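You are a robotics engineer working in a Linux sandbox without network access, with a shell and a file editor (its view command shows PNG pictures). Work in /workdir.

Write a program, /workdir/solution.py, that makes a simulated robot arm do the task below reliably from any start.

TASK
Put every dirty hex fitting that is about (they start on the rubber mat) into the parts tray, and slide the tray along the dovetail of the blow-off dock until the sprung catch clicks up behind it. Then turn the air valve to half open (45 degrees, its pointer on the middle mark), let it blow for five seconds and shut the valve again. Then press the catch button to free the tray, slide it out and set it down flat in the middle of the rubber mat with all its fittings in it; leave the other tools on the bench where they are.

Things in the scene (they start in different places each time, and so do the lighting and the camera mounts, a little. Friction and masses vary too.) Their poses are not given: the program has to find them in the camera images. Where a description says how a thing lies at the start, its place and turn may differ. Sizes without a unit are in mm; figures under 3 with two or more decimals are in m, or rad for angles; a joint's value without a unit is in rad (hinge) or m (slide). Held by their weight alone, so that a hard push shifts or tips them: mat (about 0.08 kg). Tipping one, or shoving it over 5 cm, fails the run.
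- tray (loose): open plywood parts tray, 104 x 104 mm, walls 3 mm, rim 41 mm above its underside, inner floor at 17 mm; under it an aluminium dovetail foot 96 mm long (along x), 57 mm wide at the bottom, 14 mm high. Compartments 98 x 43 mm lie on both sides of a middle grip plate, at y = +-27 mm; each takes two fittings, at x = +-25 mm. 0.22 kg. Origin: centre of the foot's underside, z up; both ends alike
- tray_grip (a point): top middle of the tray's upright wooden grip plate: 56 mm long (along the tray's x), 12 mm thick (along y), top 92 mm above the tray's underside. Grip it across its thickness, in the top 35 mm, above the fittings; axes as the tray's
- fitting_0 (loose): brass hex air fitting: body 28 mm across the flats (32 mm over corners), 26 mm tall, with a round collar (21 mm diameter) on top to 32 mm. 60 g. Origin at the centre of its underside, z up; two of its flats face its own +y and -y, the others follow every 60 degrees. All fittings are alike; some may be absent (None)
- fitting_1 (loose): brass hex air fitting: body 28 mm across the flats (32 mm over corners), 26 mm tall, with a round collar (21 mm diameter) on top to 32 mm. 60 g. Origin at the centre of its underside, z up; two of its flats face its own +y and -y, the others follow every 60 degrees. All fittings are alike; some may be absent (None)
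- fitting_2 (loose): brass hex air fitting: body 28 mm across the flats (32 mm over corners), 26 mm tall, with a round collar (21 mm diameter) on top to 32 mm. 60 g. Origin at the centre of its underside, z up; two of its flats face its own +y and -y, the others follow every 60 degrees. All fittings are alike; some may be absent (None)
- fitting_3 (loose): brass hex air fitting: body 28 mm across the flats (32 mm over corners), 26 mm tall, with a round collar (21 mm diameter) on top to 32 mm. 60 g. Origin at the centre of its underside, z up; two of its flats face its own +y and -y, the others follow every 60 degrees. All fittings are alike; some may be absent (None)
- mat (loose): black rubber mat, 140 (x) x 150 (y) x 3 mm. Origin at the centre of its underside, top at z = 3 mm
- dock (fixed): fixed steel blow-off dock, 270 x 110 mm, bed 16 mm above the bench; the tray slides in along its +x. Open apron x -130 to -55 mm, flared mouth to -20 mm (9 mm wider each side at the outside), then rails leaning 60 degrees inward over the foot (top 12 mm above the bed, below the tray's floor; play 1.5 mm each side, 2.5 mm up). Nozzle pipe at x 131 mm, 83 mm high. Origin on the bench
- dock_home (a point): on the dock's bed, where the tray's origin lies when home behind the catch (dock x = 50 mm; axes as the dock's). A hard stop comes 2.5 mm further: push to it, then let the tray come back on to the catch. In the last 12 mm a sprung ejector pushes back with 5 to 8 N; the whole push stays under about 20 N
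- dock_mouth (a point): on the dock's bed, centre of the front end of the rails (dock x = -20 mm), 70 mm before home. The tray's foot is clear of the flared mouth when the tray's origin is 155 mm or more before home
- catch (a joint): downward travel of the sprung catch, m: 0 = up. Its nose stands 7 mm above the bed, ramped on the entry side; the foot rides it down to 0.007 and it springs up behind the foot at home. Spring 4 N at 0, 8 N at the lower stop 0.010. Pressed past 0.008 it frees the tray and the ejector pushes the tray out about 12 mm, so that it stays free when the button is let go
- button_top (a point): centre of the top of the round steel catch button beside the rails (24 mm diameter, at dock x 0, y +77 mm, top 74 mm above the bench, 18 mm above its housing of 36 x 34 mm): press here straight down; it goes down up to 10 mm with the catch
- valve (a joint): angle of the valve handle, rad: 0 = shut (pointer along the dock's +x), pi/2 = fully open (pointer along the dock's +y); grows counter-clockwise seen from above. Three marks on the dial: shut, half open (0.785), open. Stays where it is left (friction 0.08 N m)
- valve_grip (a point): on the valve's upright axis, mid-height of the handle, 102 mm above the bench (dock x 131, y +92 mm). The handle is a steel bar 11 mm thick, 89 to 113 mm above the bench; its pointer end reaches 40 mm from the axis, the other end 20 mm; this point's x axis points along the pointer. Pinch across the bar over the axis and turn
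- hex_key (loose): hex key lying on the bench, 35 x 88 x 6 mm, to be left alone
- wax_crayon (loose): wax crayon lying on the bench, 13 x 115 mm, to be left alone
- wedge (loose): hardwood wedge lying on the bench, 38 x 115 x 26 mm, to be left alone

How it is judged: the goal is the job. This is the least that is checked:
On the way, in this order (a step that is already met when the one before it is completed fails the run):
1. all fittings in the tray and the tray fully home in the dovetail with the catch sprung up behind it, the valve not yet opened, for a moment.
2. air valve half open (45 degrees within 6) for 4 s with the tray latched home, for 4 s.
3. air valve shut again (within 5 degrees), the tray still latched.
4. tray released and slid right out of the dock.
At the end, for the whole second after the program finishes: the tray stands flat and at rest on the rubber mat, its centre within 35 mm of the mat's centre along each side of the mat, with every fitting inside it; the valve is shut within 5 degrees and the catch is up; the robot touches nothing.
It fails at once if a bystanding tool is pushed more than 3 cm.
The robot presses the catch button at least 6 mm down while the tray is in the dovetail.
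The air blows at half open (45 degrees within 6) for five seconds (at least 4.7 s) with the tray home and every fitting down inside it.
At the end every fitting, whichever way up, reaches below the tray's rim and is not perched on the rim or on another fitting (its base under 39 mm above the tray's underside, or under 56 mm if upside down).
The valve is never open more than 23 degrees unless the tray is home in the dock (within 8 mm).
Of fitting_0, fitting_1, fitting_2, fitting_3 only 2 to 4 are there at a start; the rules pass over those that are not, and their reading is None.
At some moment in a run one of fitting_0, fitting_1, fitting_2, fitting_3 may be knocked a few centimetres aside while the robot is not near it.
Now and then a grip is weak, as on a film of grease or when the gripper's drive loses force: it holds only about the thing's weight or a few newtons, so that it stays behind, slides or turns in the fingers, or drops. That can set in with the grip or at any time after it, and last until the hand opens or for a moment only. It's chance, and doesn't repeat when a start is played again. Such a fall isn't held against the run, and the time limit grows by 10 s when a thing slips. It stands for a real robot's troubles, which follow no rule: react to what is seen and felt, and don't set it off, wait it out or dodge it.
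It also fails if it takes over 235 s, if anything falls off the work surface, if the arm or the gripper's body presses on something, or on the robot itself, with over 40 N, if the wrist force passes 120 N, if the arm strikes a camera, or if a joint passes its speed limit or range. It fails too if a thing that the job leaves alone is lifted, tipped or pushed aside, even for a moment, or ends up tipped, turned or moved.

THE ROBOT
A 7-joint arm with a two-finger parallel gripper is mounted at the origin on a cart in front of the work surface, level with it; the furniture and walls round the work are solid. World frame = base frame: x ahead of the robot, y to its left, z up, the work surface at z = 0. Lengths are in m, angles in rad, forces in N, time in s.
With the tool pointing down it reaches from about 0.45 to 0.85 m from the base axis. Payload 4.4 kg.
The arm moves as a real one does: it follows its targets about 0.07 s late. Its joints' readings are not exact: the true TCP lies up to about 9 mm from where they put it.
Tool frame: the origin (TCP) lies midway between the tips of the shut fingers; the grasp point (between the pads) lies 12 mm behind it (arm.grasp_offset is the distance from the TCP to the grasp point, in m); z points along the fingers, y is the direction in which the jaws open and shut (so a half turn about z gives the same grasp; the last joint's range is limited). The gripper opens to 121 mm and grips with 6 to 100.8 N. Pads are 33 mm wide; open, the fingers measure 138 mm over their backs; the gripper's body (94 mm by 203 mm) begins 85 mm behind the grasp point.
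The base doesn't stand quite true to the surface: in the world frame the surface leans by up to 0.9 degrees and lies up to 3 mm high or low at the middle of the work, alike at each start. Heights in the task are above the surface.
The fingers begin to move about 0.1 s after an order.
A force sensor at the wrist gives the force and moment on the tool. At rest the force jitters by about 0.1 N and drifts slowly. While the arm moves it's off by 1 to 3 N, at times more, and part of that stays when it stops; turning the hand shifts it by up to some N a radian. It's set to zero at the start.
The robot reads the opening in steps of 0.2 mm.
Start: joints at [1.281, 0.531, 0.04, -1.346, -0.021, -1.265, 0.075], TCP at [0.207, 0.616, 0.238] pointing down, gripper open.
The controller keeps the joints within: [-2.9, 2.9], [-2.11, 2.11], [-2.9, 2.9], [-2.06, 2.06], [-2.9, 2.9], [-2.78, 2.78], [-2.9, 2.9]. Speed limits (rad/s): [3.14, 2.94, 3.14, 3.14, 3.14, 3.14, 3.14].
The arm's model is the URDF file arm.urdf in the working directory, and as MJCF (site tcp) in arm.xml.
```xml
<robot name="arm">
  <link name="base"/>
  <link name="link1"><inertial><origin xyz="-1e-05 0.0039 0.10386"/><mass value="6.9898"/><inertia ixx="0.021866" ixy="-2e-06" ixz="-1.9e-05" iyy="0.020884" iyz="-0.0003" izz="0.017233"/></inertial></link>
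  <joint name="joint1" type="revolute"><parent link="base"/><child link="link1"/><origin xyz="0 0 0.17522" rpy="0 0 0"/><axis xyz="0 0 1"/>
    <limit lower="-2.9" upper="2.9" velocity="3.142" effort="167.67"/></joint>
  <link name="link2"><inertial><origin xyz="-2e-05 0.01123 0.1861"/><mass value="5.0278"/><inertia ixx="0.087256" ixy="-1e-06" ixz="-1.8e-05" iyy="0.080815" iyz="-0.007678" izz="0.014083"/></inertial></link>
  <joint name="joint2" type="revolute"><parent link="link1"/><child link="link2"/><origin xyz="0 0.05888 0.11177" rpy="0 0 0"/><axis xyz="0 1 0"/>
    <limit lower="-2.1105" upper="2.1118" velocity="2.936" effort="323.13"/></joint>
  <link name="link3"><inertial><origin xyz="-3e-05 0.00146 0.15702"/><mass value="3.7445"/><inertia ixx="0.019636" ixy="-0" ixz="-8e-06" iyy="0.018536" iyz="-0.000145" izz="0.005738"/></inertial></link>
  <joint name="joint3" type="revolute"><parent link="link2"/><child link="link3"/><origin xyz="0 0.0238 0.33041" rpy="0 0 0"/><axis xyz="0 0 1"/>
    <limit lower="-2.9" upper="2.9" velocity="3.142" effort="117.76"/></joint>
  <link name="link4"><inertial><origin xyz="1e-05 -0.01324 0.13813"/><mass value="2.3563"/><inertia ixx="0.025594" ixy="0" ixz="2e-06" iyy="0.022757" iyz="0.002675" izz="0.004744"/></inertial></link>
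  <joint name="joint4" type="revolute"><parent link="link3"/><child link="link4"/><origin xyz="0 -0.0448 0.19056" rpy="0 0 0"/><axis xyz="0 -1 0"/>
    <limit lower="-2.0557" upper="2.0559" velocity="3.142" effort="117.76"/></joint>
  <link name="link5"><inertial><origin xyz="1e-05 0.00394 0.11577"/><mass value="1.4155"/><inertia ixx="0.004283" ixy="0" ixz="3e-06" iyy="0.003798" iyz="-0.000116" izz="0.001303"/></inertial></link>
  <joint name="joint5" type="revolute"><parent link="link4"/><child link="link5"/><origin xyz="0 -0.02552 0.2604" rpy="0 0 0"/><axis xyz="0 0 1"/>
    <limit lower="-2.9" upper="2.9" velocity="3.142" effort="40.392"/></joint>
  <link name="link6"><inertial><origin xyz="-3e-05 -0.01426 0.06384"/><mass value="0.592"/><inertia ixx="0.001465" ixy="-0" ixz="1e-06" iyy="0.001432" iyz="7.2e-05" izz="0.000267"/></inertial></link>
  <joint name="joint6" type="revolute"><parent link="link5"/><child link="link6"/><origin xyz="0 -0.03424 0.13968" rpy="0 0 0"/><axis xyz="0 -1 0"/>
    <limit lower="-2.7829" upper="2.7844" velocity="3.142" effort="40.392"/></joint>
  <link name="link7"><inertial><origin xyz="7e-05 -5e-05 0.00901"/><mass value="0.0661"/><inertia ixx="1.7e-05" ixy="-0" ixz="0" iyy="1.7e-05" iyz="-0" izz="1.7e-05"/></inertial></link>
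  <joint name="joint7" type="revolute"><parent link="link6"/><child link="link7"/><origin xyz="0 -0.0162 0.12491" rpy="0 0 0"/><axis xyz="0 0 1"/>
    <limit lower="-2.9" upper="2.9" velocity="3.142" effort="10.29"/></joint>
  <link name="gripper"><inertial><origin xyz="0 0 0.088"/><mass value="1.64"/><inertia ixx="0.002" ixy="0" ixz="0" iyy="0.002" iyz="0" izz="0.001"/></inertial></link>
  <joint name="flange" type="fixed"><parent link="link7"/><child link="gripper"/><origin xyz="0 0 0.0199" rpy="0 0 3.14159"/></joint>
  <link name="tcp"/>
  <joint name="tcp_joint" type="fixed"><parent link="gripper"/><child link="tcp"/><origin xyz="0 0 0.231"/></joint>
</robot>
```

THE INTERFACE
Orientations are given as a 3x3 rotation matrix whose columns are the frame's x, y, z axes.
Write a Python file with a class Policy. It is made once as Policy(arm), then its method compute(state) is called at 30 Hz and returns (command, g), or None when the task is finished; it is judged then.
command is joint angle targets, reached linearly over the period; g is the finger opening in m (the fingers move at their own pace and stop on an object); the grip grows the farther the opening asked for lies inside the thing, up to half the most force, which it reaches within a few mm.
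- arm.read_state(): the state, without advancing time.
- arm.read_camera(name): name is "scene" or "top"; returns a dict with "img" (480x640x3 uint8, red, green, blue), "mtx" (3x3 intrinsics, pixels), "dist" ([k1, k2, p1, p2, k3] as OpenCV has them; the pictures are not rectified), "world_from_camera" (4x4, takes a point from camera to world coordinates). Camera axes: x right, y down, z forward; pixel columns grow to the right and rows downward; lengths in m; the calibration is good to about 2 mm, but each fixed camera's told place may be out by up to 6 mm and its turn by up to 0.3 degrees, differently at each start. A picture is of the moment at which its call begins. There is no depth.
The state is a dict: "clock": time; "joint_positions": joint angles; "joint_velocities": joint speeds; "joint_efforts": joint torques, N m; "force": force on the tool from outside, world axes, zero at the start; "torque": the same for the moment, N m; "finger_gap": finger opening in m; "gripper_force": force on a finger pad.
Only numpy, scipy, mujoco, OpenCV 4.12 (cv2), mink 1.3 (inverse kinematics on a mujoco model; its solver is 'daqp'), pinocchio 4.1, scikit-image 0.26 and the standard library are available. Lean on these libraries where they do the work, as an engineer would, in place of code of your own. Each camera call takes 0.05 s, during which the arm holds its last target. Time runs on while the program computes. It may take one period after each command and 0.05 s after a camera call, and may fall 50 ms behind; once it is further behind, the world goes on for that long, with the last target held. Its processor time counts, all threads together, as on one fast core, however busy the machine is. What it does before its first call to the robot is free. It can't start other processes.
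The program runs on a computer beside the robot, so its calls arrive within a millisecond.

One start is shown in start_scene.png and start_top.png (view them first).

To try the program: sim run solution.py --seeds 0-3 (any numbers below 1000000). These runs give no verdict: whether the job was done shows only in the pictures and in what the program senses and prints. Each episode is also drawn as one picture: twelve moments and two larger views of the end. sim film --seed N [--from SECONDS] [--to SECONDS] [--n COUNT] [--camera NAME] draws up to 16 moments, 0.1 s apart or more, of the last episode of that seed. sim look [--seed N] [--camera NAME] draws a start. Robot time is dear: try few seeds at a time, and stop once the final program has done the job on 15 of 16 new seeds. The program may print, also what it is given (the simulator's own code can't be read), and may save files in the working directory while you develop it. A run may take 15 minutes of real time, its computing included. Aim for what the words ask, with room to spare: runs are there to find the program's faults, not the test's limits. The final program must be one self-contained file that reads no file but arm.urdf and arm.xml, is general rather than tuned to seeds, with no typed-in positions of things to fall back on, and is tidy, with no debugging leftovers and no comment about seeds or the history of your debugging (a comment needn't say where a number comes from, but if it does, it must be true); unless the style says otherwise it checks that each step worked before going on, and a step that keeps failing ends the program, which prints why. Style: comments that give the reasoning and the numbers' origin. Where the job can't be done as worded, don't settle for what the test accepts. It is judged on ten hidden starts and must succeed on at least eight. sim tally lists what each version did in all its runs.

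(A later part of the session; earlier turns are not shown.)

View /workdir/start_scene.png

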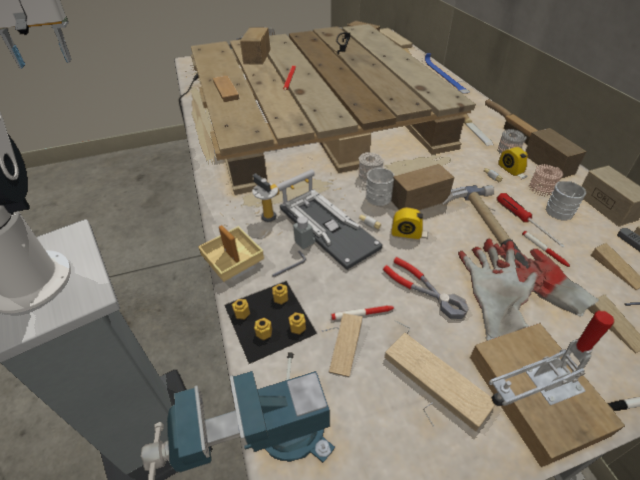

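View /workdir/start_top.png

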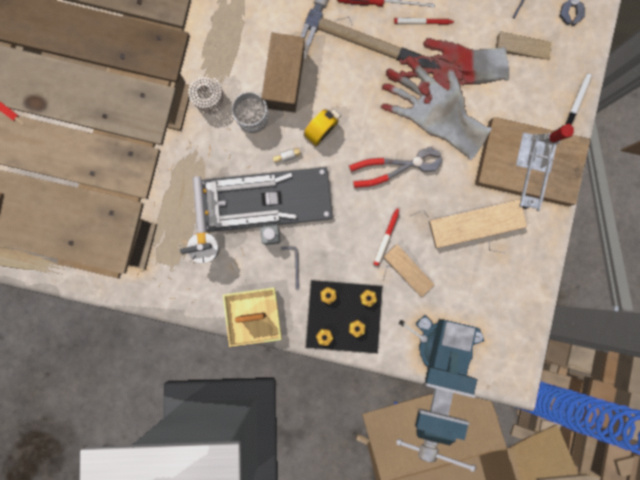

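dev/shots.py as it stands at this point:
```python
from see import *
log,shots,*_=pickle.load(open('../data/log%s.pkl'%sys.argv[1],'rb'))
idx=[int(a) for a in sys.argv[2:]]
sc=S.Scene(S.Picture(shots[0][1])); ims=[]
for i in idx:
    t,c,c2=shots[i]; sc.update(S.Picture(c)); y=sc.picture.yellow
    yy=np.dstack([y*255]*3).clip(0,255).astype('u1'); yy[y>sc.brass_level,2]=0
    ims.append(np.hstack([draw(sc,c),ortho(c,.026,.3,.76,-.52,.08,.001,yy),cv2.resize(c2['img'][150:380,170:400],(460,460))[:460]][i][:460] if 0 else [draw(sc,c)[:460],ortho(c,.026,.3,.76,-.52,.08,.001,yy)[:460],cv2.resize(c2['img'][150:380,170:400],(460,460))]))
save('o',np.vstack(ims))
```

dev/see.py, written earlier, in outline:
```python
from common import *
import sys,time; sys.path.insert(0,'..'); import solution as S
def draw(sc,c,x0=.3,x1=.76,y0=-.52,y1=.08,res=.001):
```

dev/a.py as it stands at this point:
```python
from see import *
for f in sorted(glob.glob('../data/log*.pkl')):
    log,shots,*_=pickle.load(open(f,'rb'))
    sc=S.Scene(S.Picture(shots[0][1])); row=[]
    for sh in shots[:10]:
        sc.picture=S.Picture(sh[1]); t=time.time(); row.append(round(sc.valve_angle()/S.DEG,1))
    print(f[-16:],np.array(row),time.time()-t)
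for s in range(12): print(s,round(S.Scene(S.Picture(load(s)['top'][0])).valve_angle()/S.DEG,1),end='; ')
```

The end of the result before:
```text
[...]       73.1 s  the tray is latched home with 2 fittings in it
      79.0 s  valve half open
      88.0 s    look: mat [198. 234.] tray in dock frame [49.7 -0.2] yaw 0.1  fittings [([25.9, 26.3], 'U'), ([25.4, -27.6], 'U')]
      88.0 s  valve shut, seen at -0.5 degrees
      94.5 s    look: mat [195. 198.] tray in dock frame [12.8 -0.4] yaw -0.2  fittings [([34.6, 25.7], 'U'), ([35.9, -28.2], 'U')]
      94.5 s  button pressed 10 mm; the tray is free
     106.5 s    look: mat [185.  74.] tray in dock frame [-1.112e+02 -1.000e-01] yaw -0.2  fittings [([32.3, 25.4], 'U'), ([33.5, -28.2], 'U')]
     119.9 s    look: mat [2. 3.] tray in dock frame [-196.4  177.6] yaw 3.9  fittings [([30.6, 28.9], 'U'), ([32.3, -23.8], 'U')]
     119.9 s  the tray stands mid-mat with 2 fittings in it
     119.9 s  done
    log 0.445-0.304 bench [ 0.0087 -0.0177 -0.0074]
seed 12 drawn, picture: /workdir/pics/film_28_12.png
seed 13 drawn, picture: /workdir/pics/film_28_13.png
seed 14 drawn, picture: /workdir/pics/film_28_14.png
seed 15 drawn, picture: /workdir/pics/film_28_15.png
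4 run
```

```bash
cd /workdir; sim film --seed 15 --from 20 --to 33.5 --n 16 --camera scene; cd dev; python3 shots.py 0.445-0.304 0 1 2
```

View /workdir/pics/o.png

View /workdir/pics/part_3_15.png

```text
picture: /workdir/pics/part_3_15.png
```

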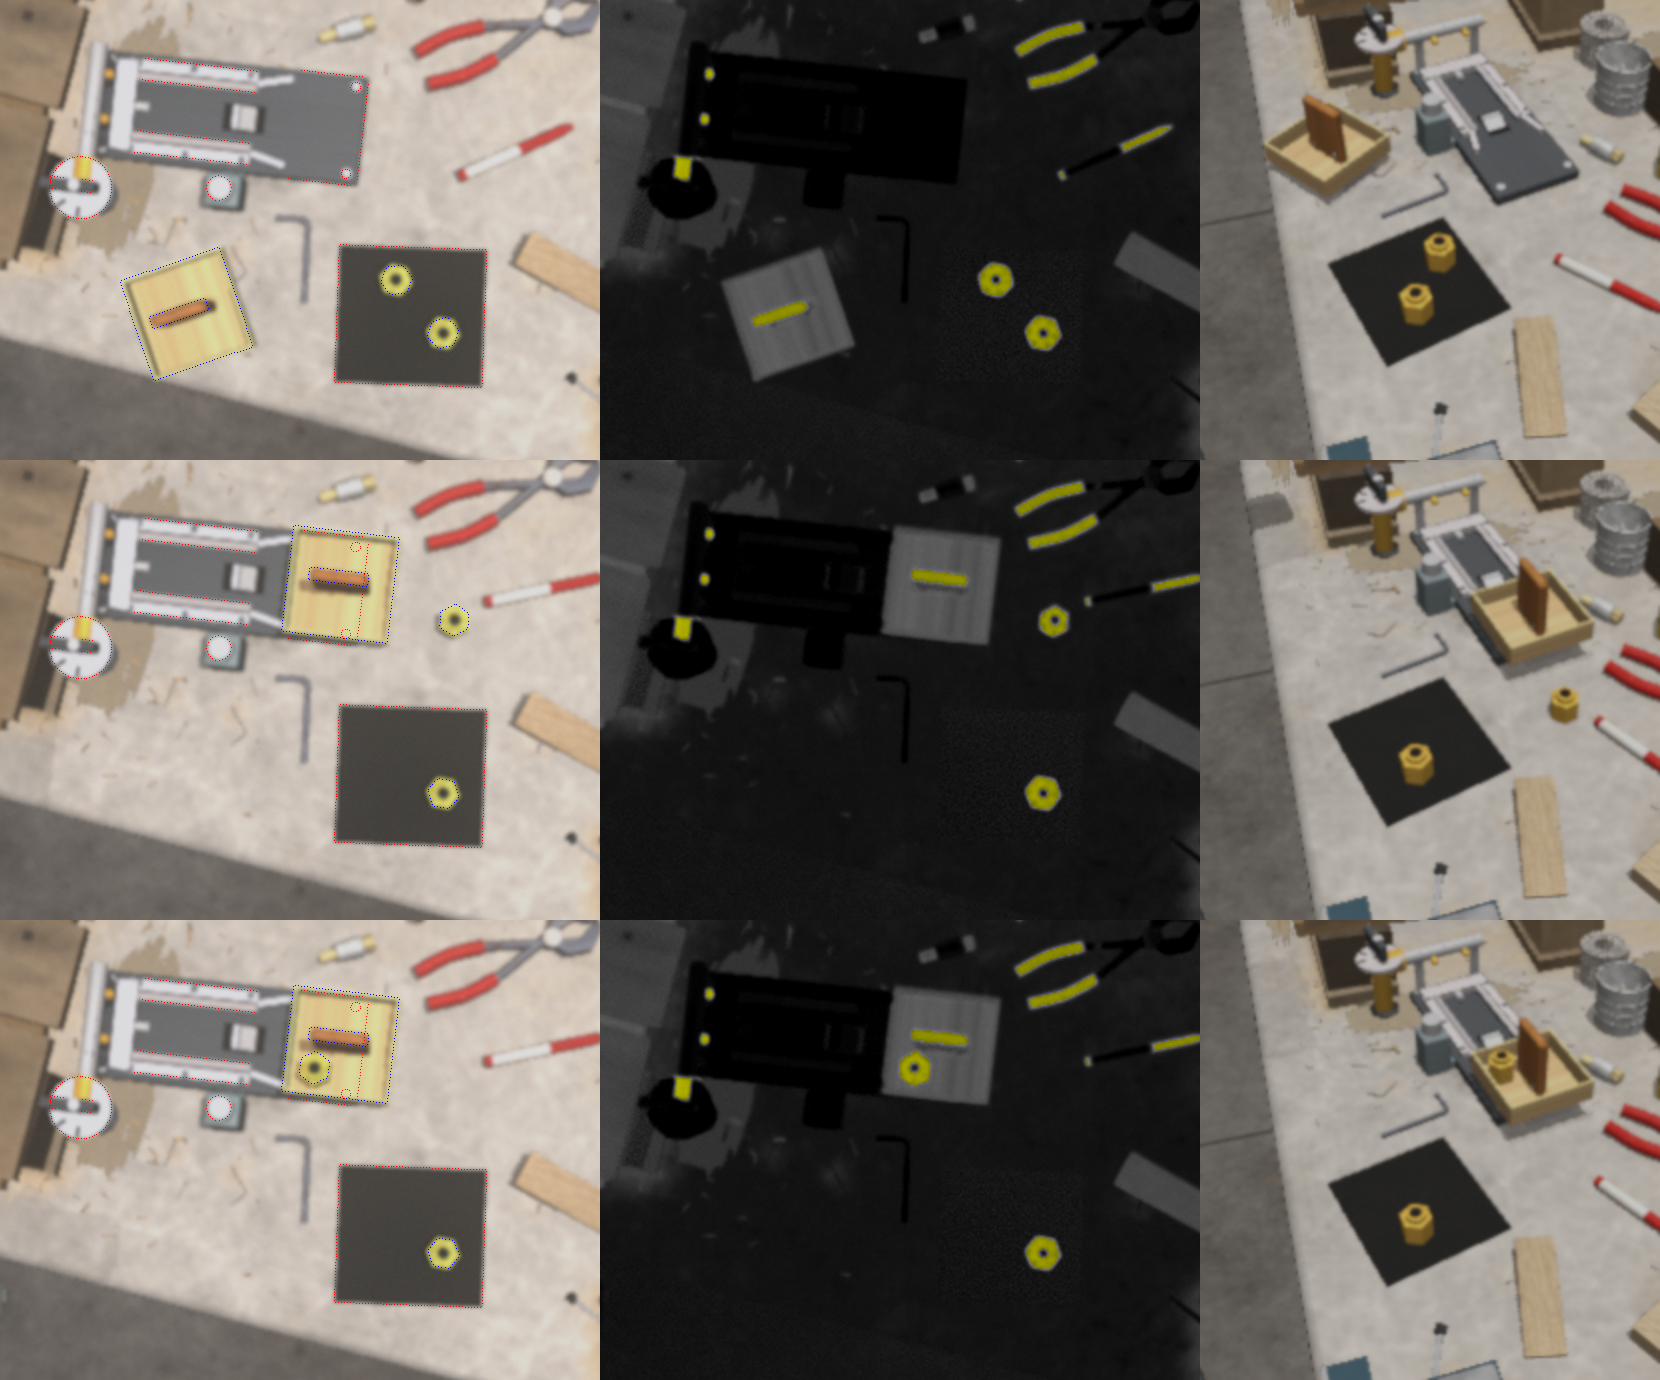

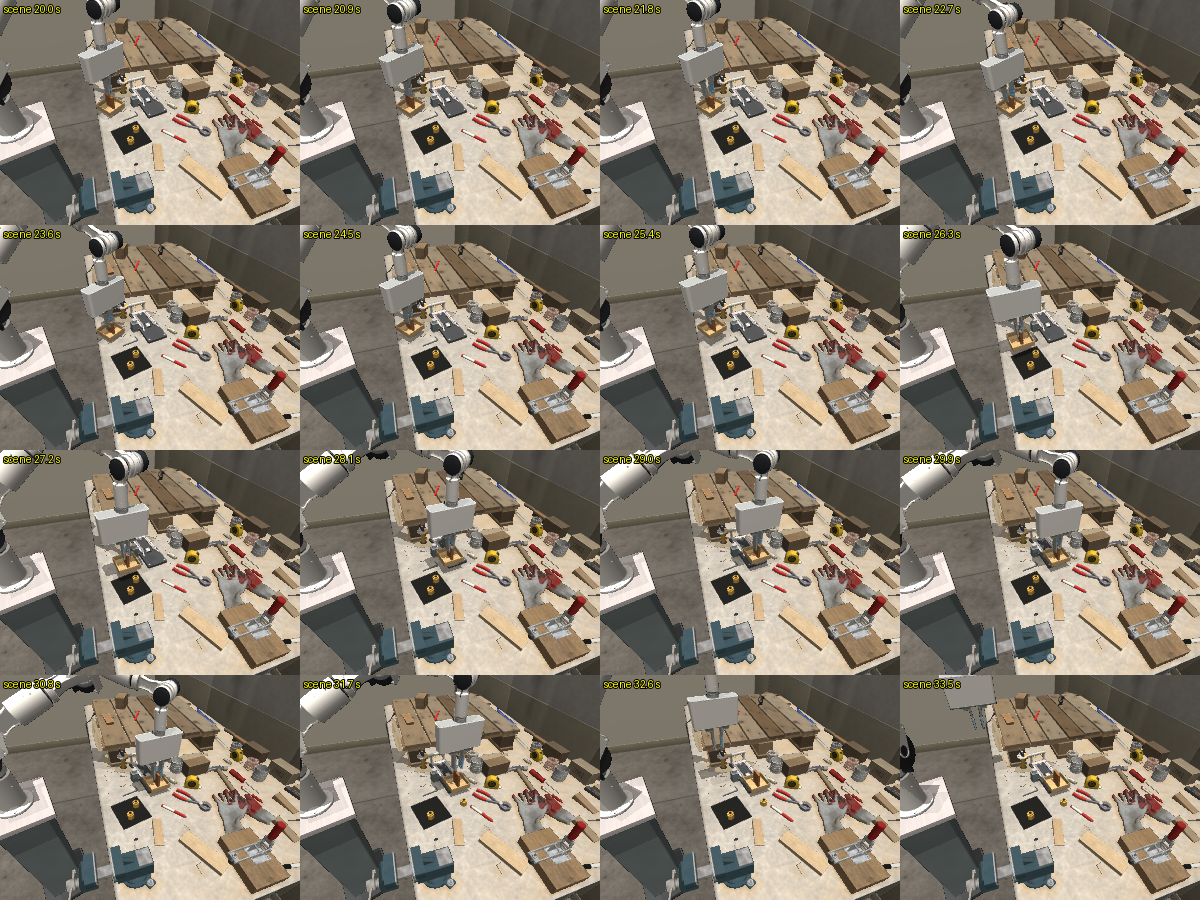

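```bash
cd /workdir/dev; cat > a.py <<'E'
from see import *
cs=[(str(s),load(s)['top'][0]) for s in range(12)]+[(k,pickle.load(open('../data/log%s.pkl'%k,'rb'))[1][0][1]) for k in('0.446-0.296','0.465-0.303','0.441-0.293','0.445-0.304')]
ims=[]
for n,c in cs:
    sc=S.Scene(S.Picture(c)); p=sc.picture; z=.144
    ply=np.median(p.plan(p.yellow,.026)[sc.mask(S.to_world(sc.tray,S.TRAY_OUTLINE[:,:2]))])
    y=p.plan(p.yellow,z); wood=y>.55*ply
    wood&=~sc.mask(p.seen_at(S.to_world(sc.tray,S.TRAY_OUTLINE[:,:2]*1.2),.03,z))
    wood=cv2.morphologyEx(wood.astype('u1'),cv2.MORPH_OPEN,cv2.getStructuringElement(cv2.MORPH_ELLIPSE,(31,31)))>0
    body=sc.mask(S.to_world(sc.tray,S.box(-123,123,-75,75,(0,0))[:,:2]))
    print(n,'ply %.2f'%ply,'pallet %.2f'%(np.median(y[410:460,100:200])/ply),'floor %.2f'%(np.median(y[250:330,5:30])/ply),'bench %.2f'%(np.median(y[100:200,160:200])/ply),(wood&body).sum()*4/100,'cm2',sc.tray[:2].round(3))
    im=np.dstack([p.plan(ch.astype('f4'),z) for ch in cv2.split(c['img'])]); im[wood]=im[wood]*.5+[0,0,120]; im[body]=im[body]*.7+[70,0,0]; ims.append(im[180:,:260].astype('u1'))
save('o',np.vstack([np.hstack(ims[i:i+4]) for i in range(0,16,4)]))
E
python3 a.py
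```

View /workdir/pics/o.png

```text
0 ply 0.37 pallet 0.83 floor -0.10 bench 0.17 0.0 cm2 [ 0.407 -0.182]
1 ply 0.43 pallet 0.86 floor -0.06 bench 0.28 0.0 cm2 [ 0.42  -0.143]
2 ply 0.38 pallet 0.85 floor -0.18 bench 0.22 0.0 cm2 [ 0.432 -0.11 ]
3 ply 0.37 pallet 0.80 floor -0.15 bench 0.13 0.0 cm2 [ 0.443 -0.139]
4 ply 0.33 pallet 0.76 floor -0.08 bench 0.22 0.0 cm2 [ 0.41  -0.133]
5 ply 0.37 pallet 0.62 floor -0.06 bench 0.28 0.0 cm2 [ 0.407 -0.116]
6 ply 0.33 pallet 0.81 floor -0.23 bench 0.13 0.0 cm2 [ 0.454 -0.088]
7 ply 0.36 pallet 0.76 floor -0.17 bench 0.17 0.0 cm2 [ 0.415 -0.161]
8 ply 0.38 pallet 0.55 floor -0.01 bench 0.35 0.0 cm2 [ 0.432 -0.046]
9 ply 0.33 pallet 0.81 floor -0.21 bench 0.22 0.0 cm2 [ 0.416 -0.202]
10 ply 0.36 pallet 0.90 floor -0.03 bench 0.24 0.0 cm2 [ 0.437 -0.133]
11 ply 0.38 pallet 0.83 floor -0.17 bench 0.16 0.0 cm2 [ 0.432 -0.114]
0.446-0.296 ply 0.38 pallet 0.75 floor -0.17 bench 0.14 0.0 cm2 [ 0.447 -0.116]
0.465-0.303 ply 0.34 pallet 0.87 floor -0.16 bench 0.16 0.0 cm2 [ 0.446 -0.091]
0.441-0.293 ply 0.38 pallet 0.87 floor -0.06 bench 0.22 0.0 cm2 [ 0.412 -0.14 ]
0.445-0.304 ply 0.34 pallet 0.78 floor -0.04 bench 0.22 0.0 cm2 [ 0.447 -0.108]
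```

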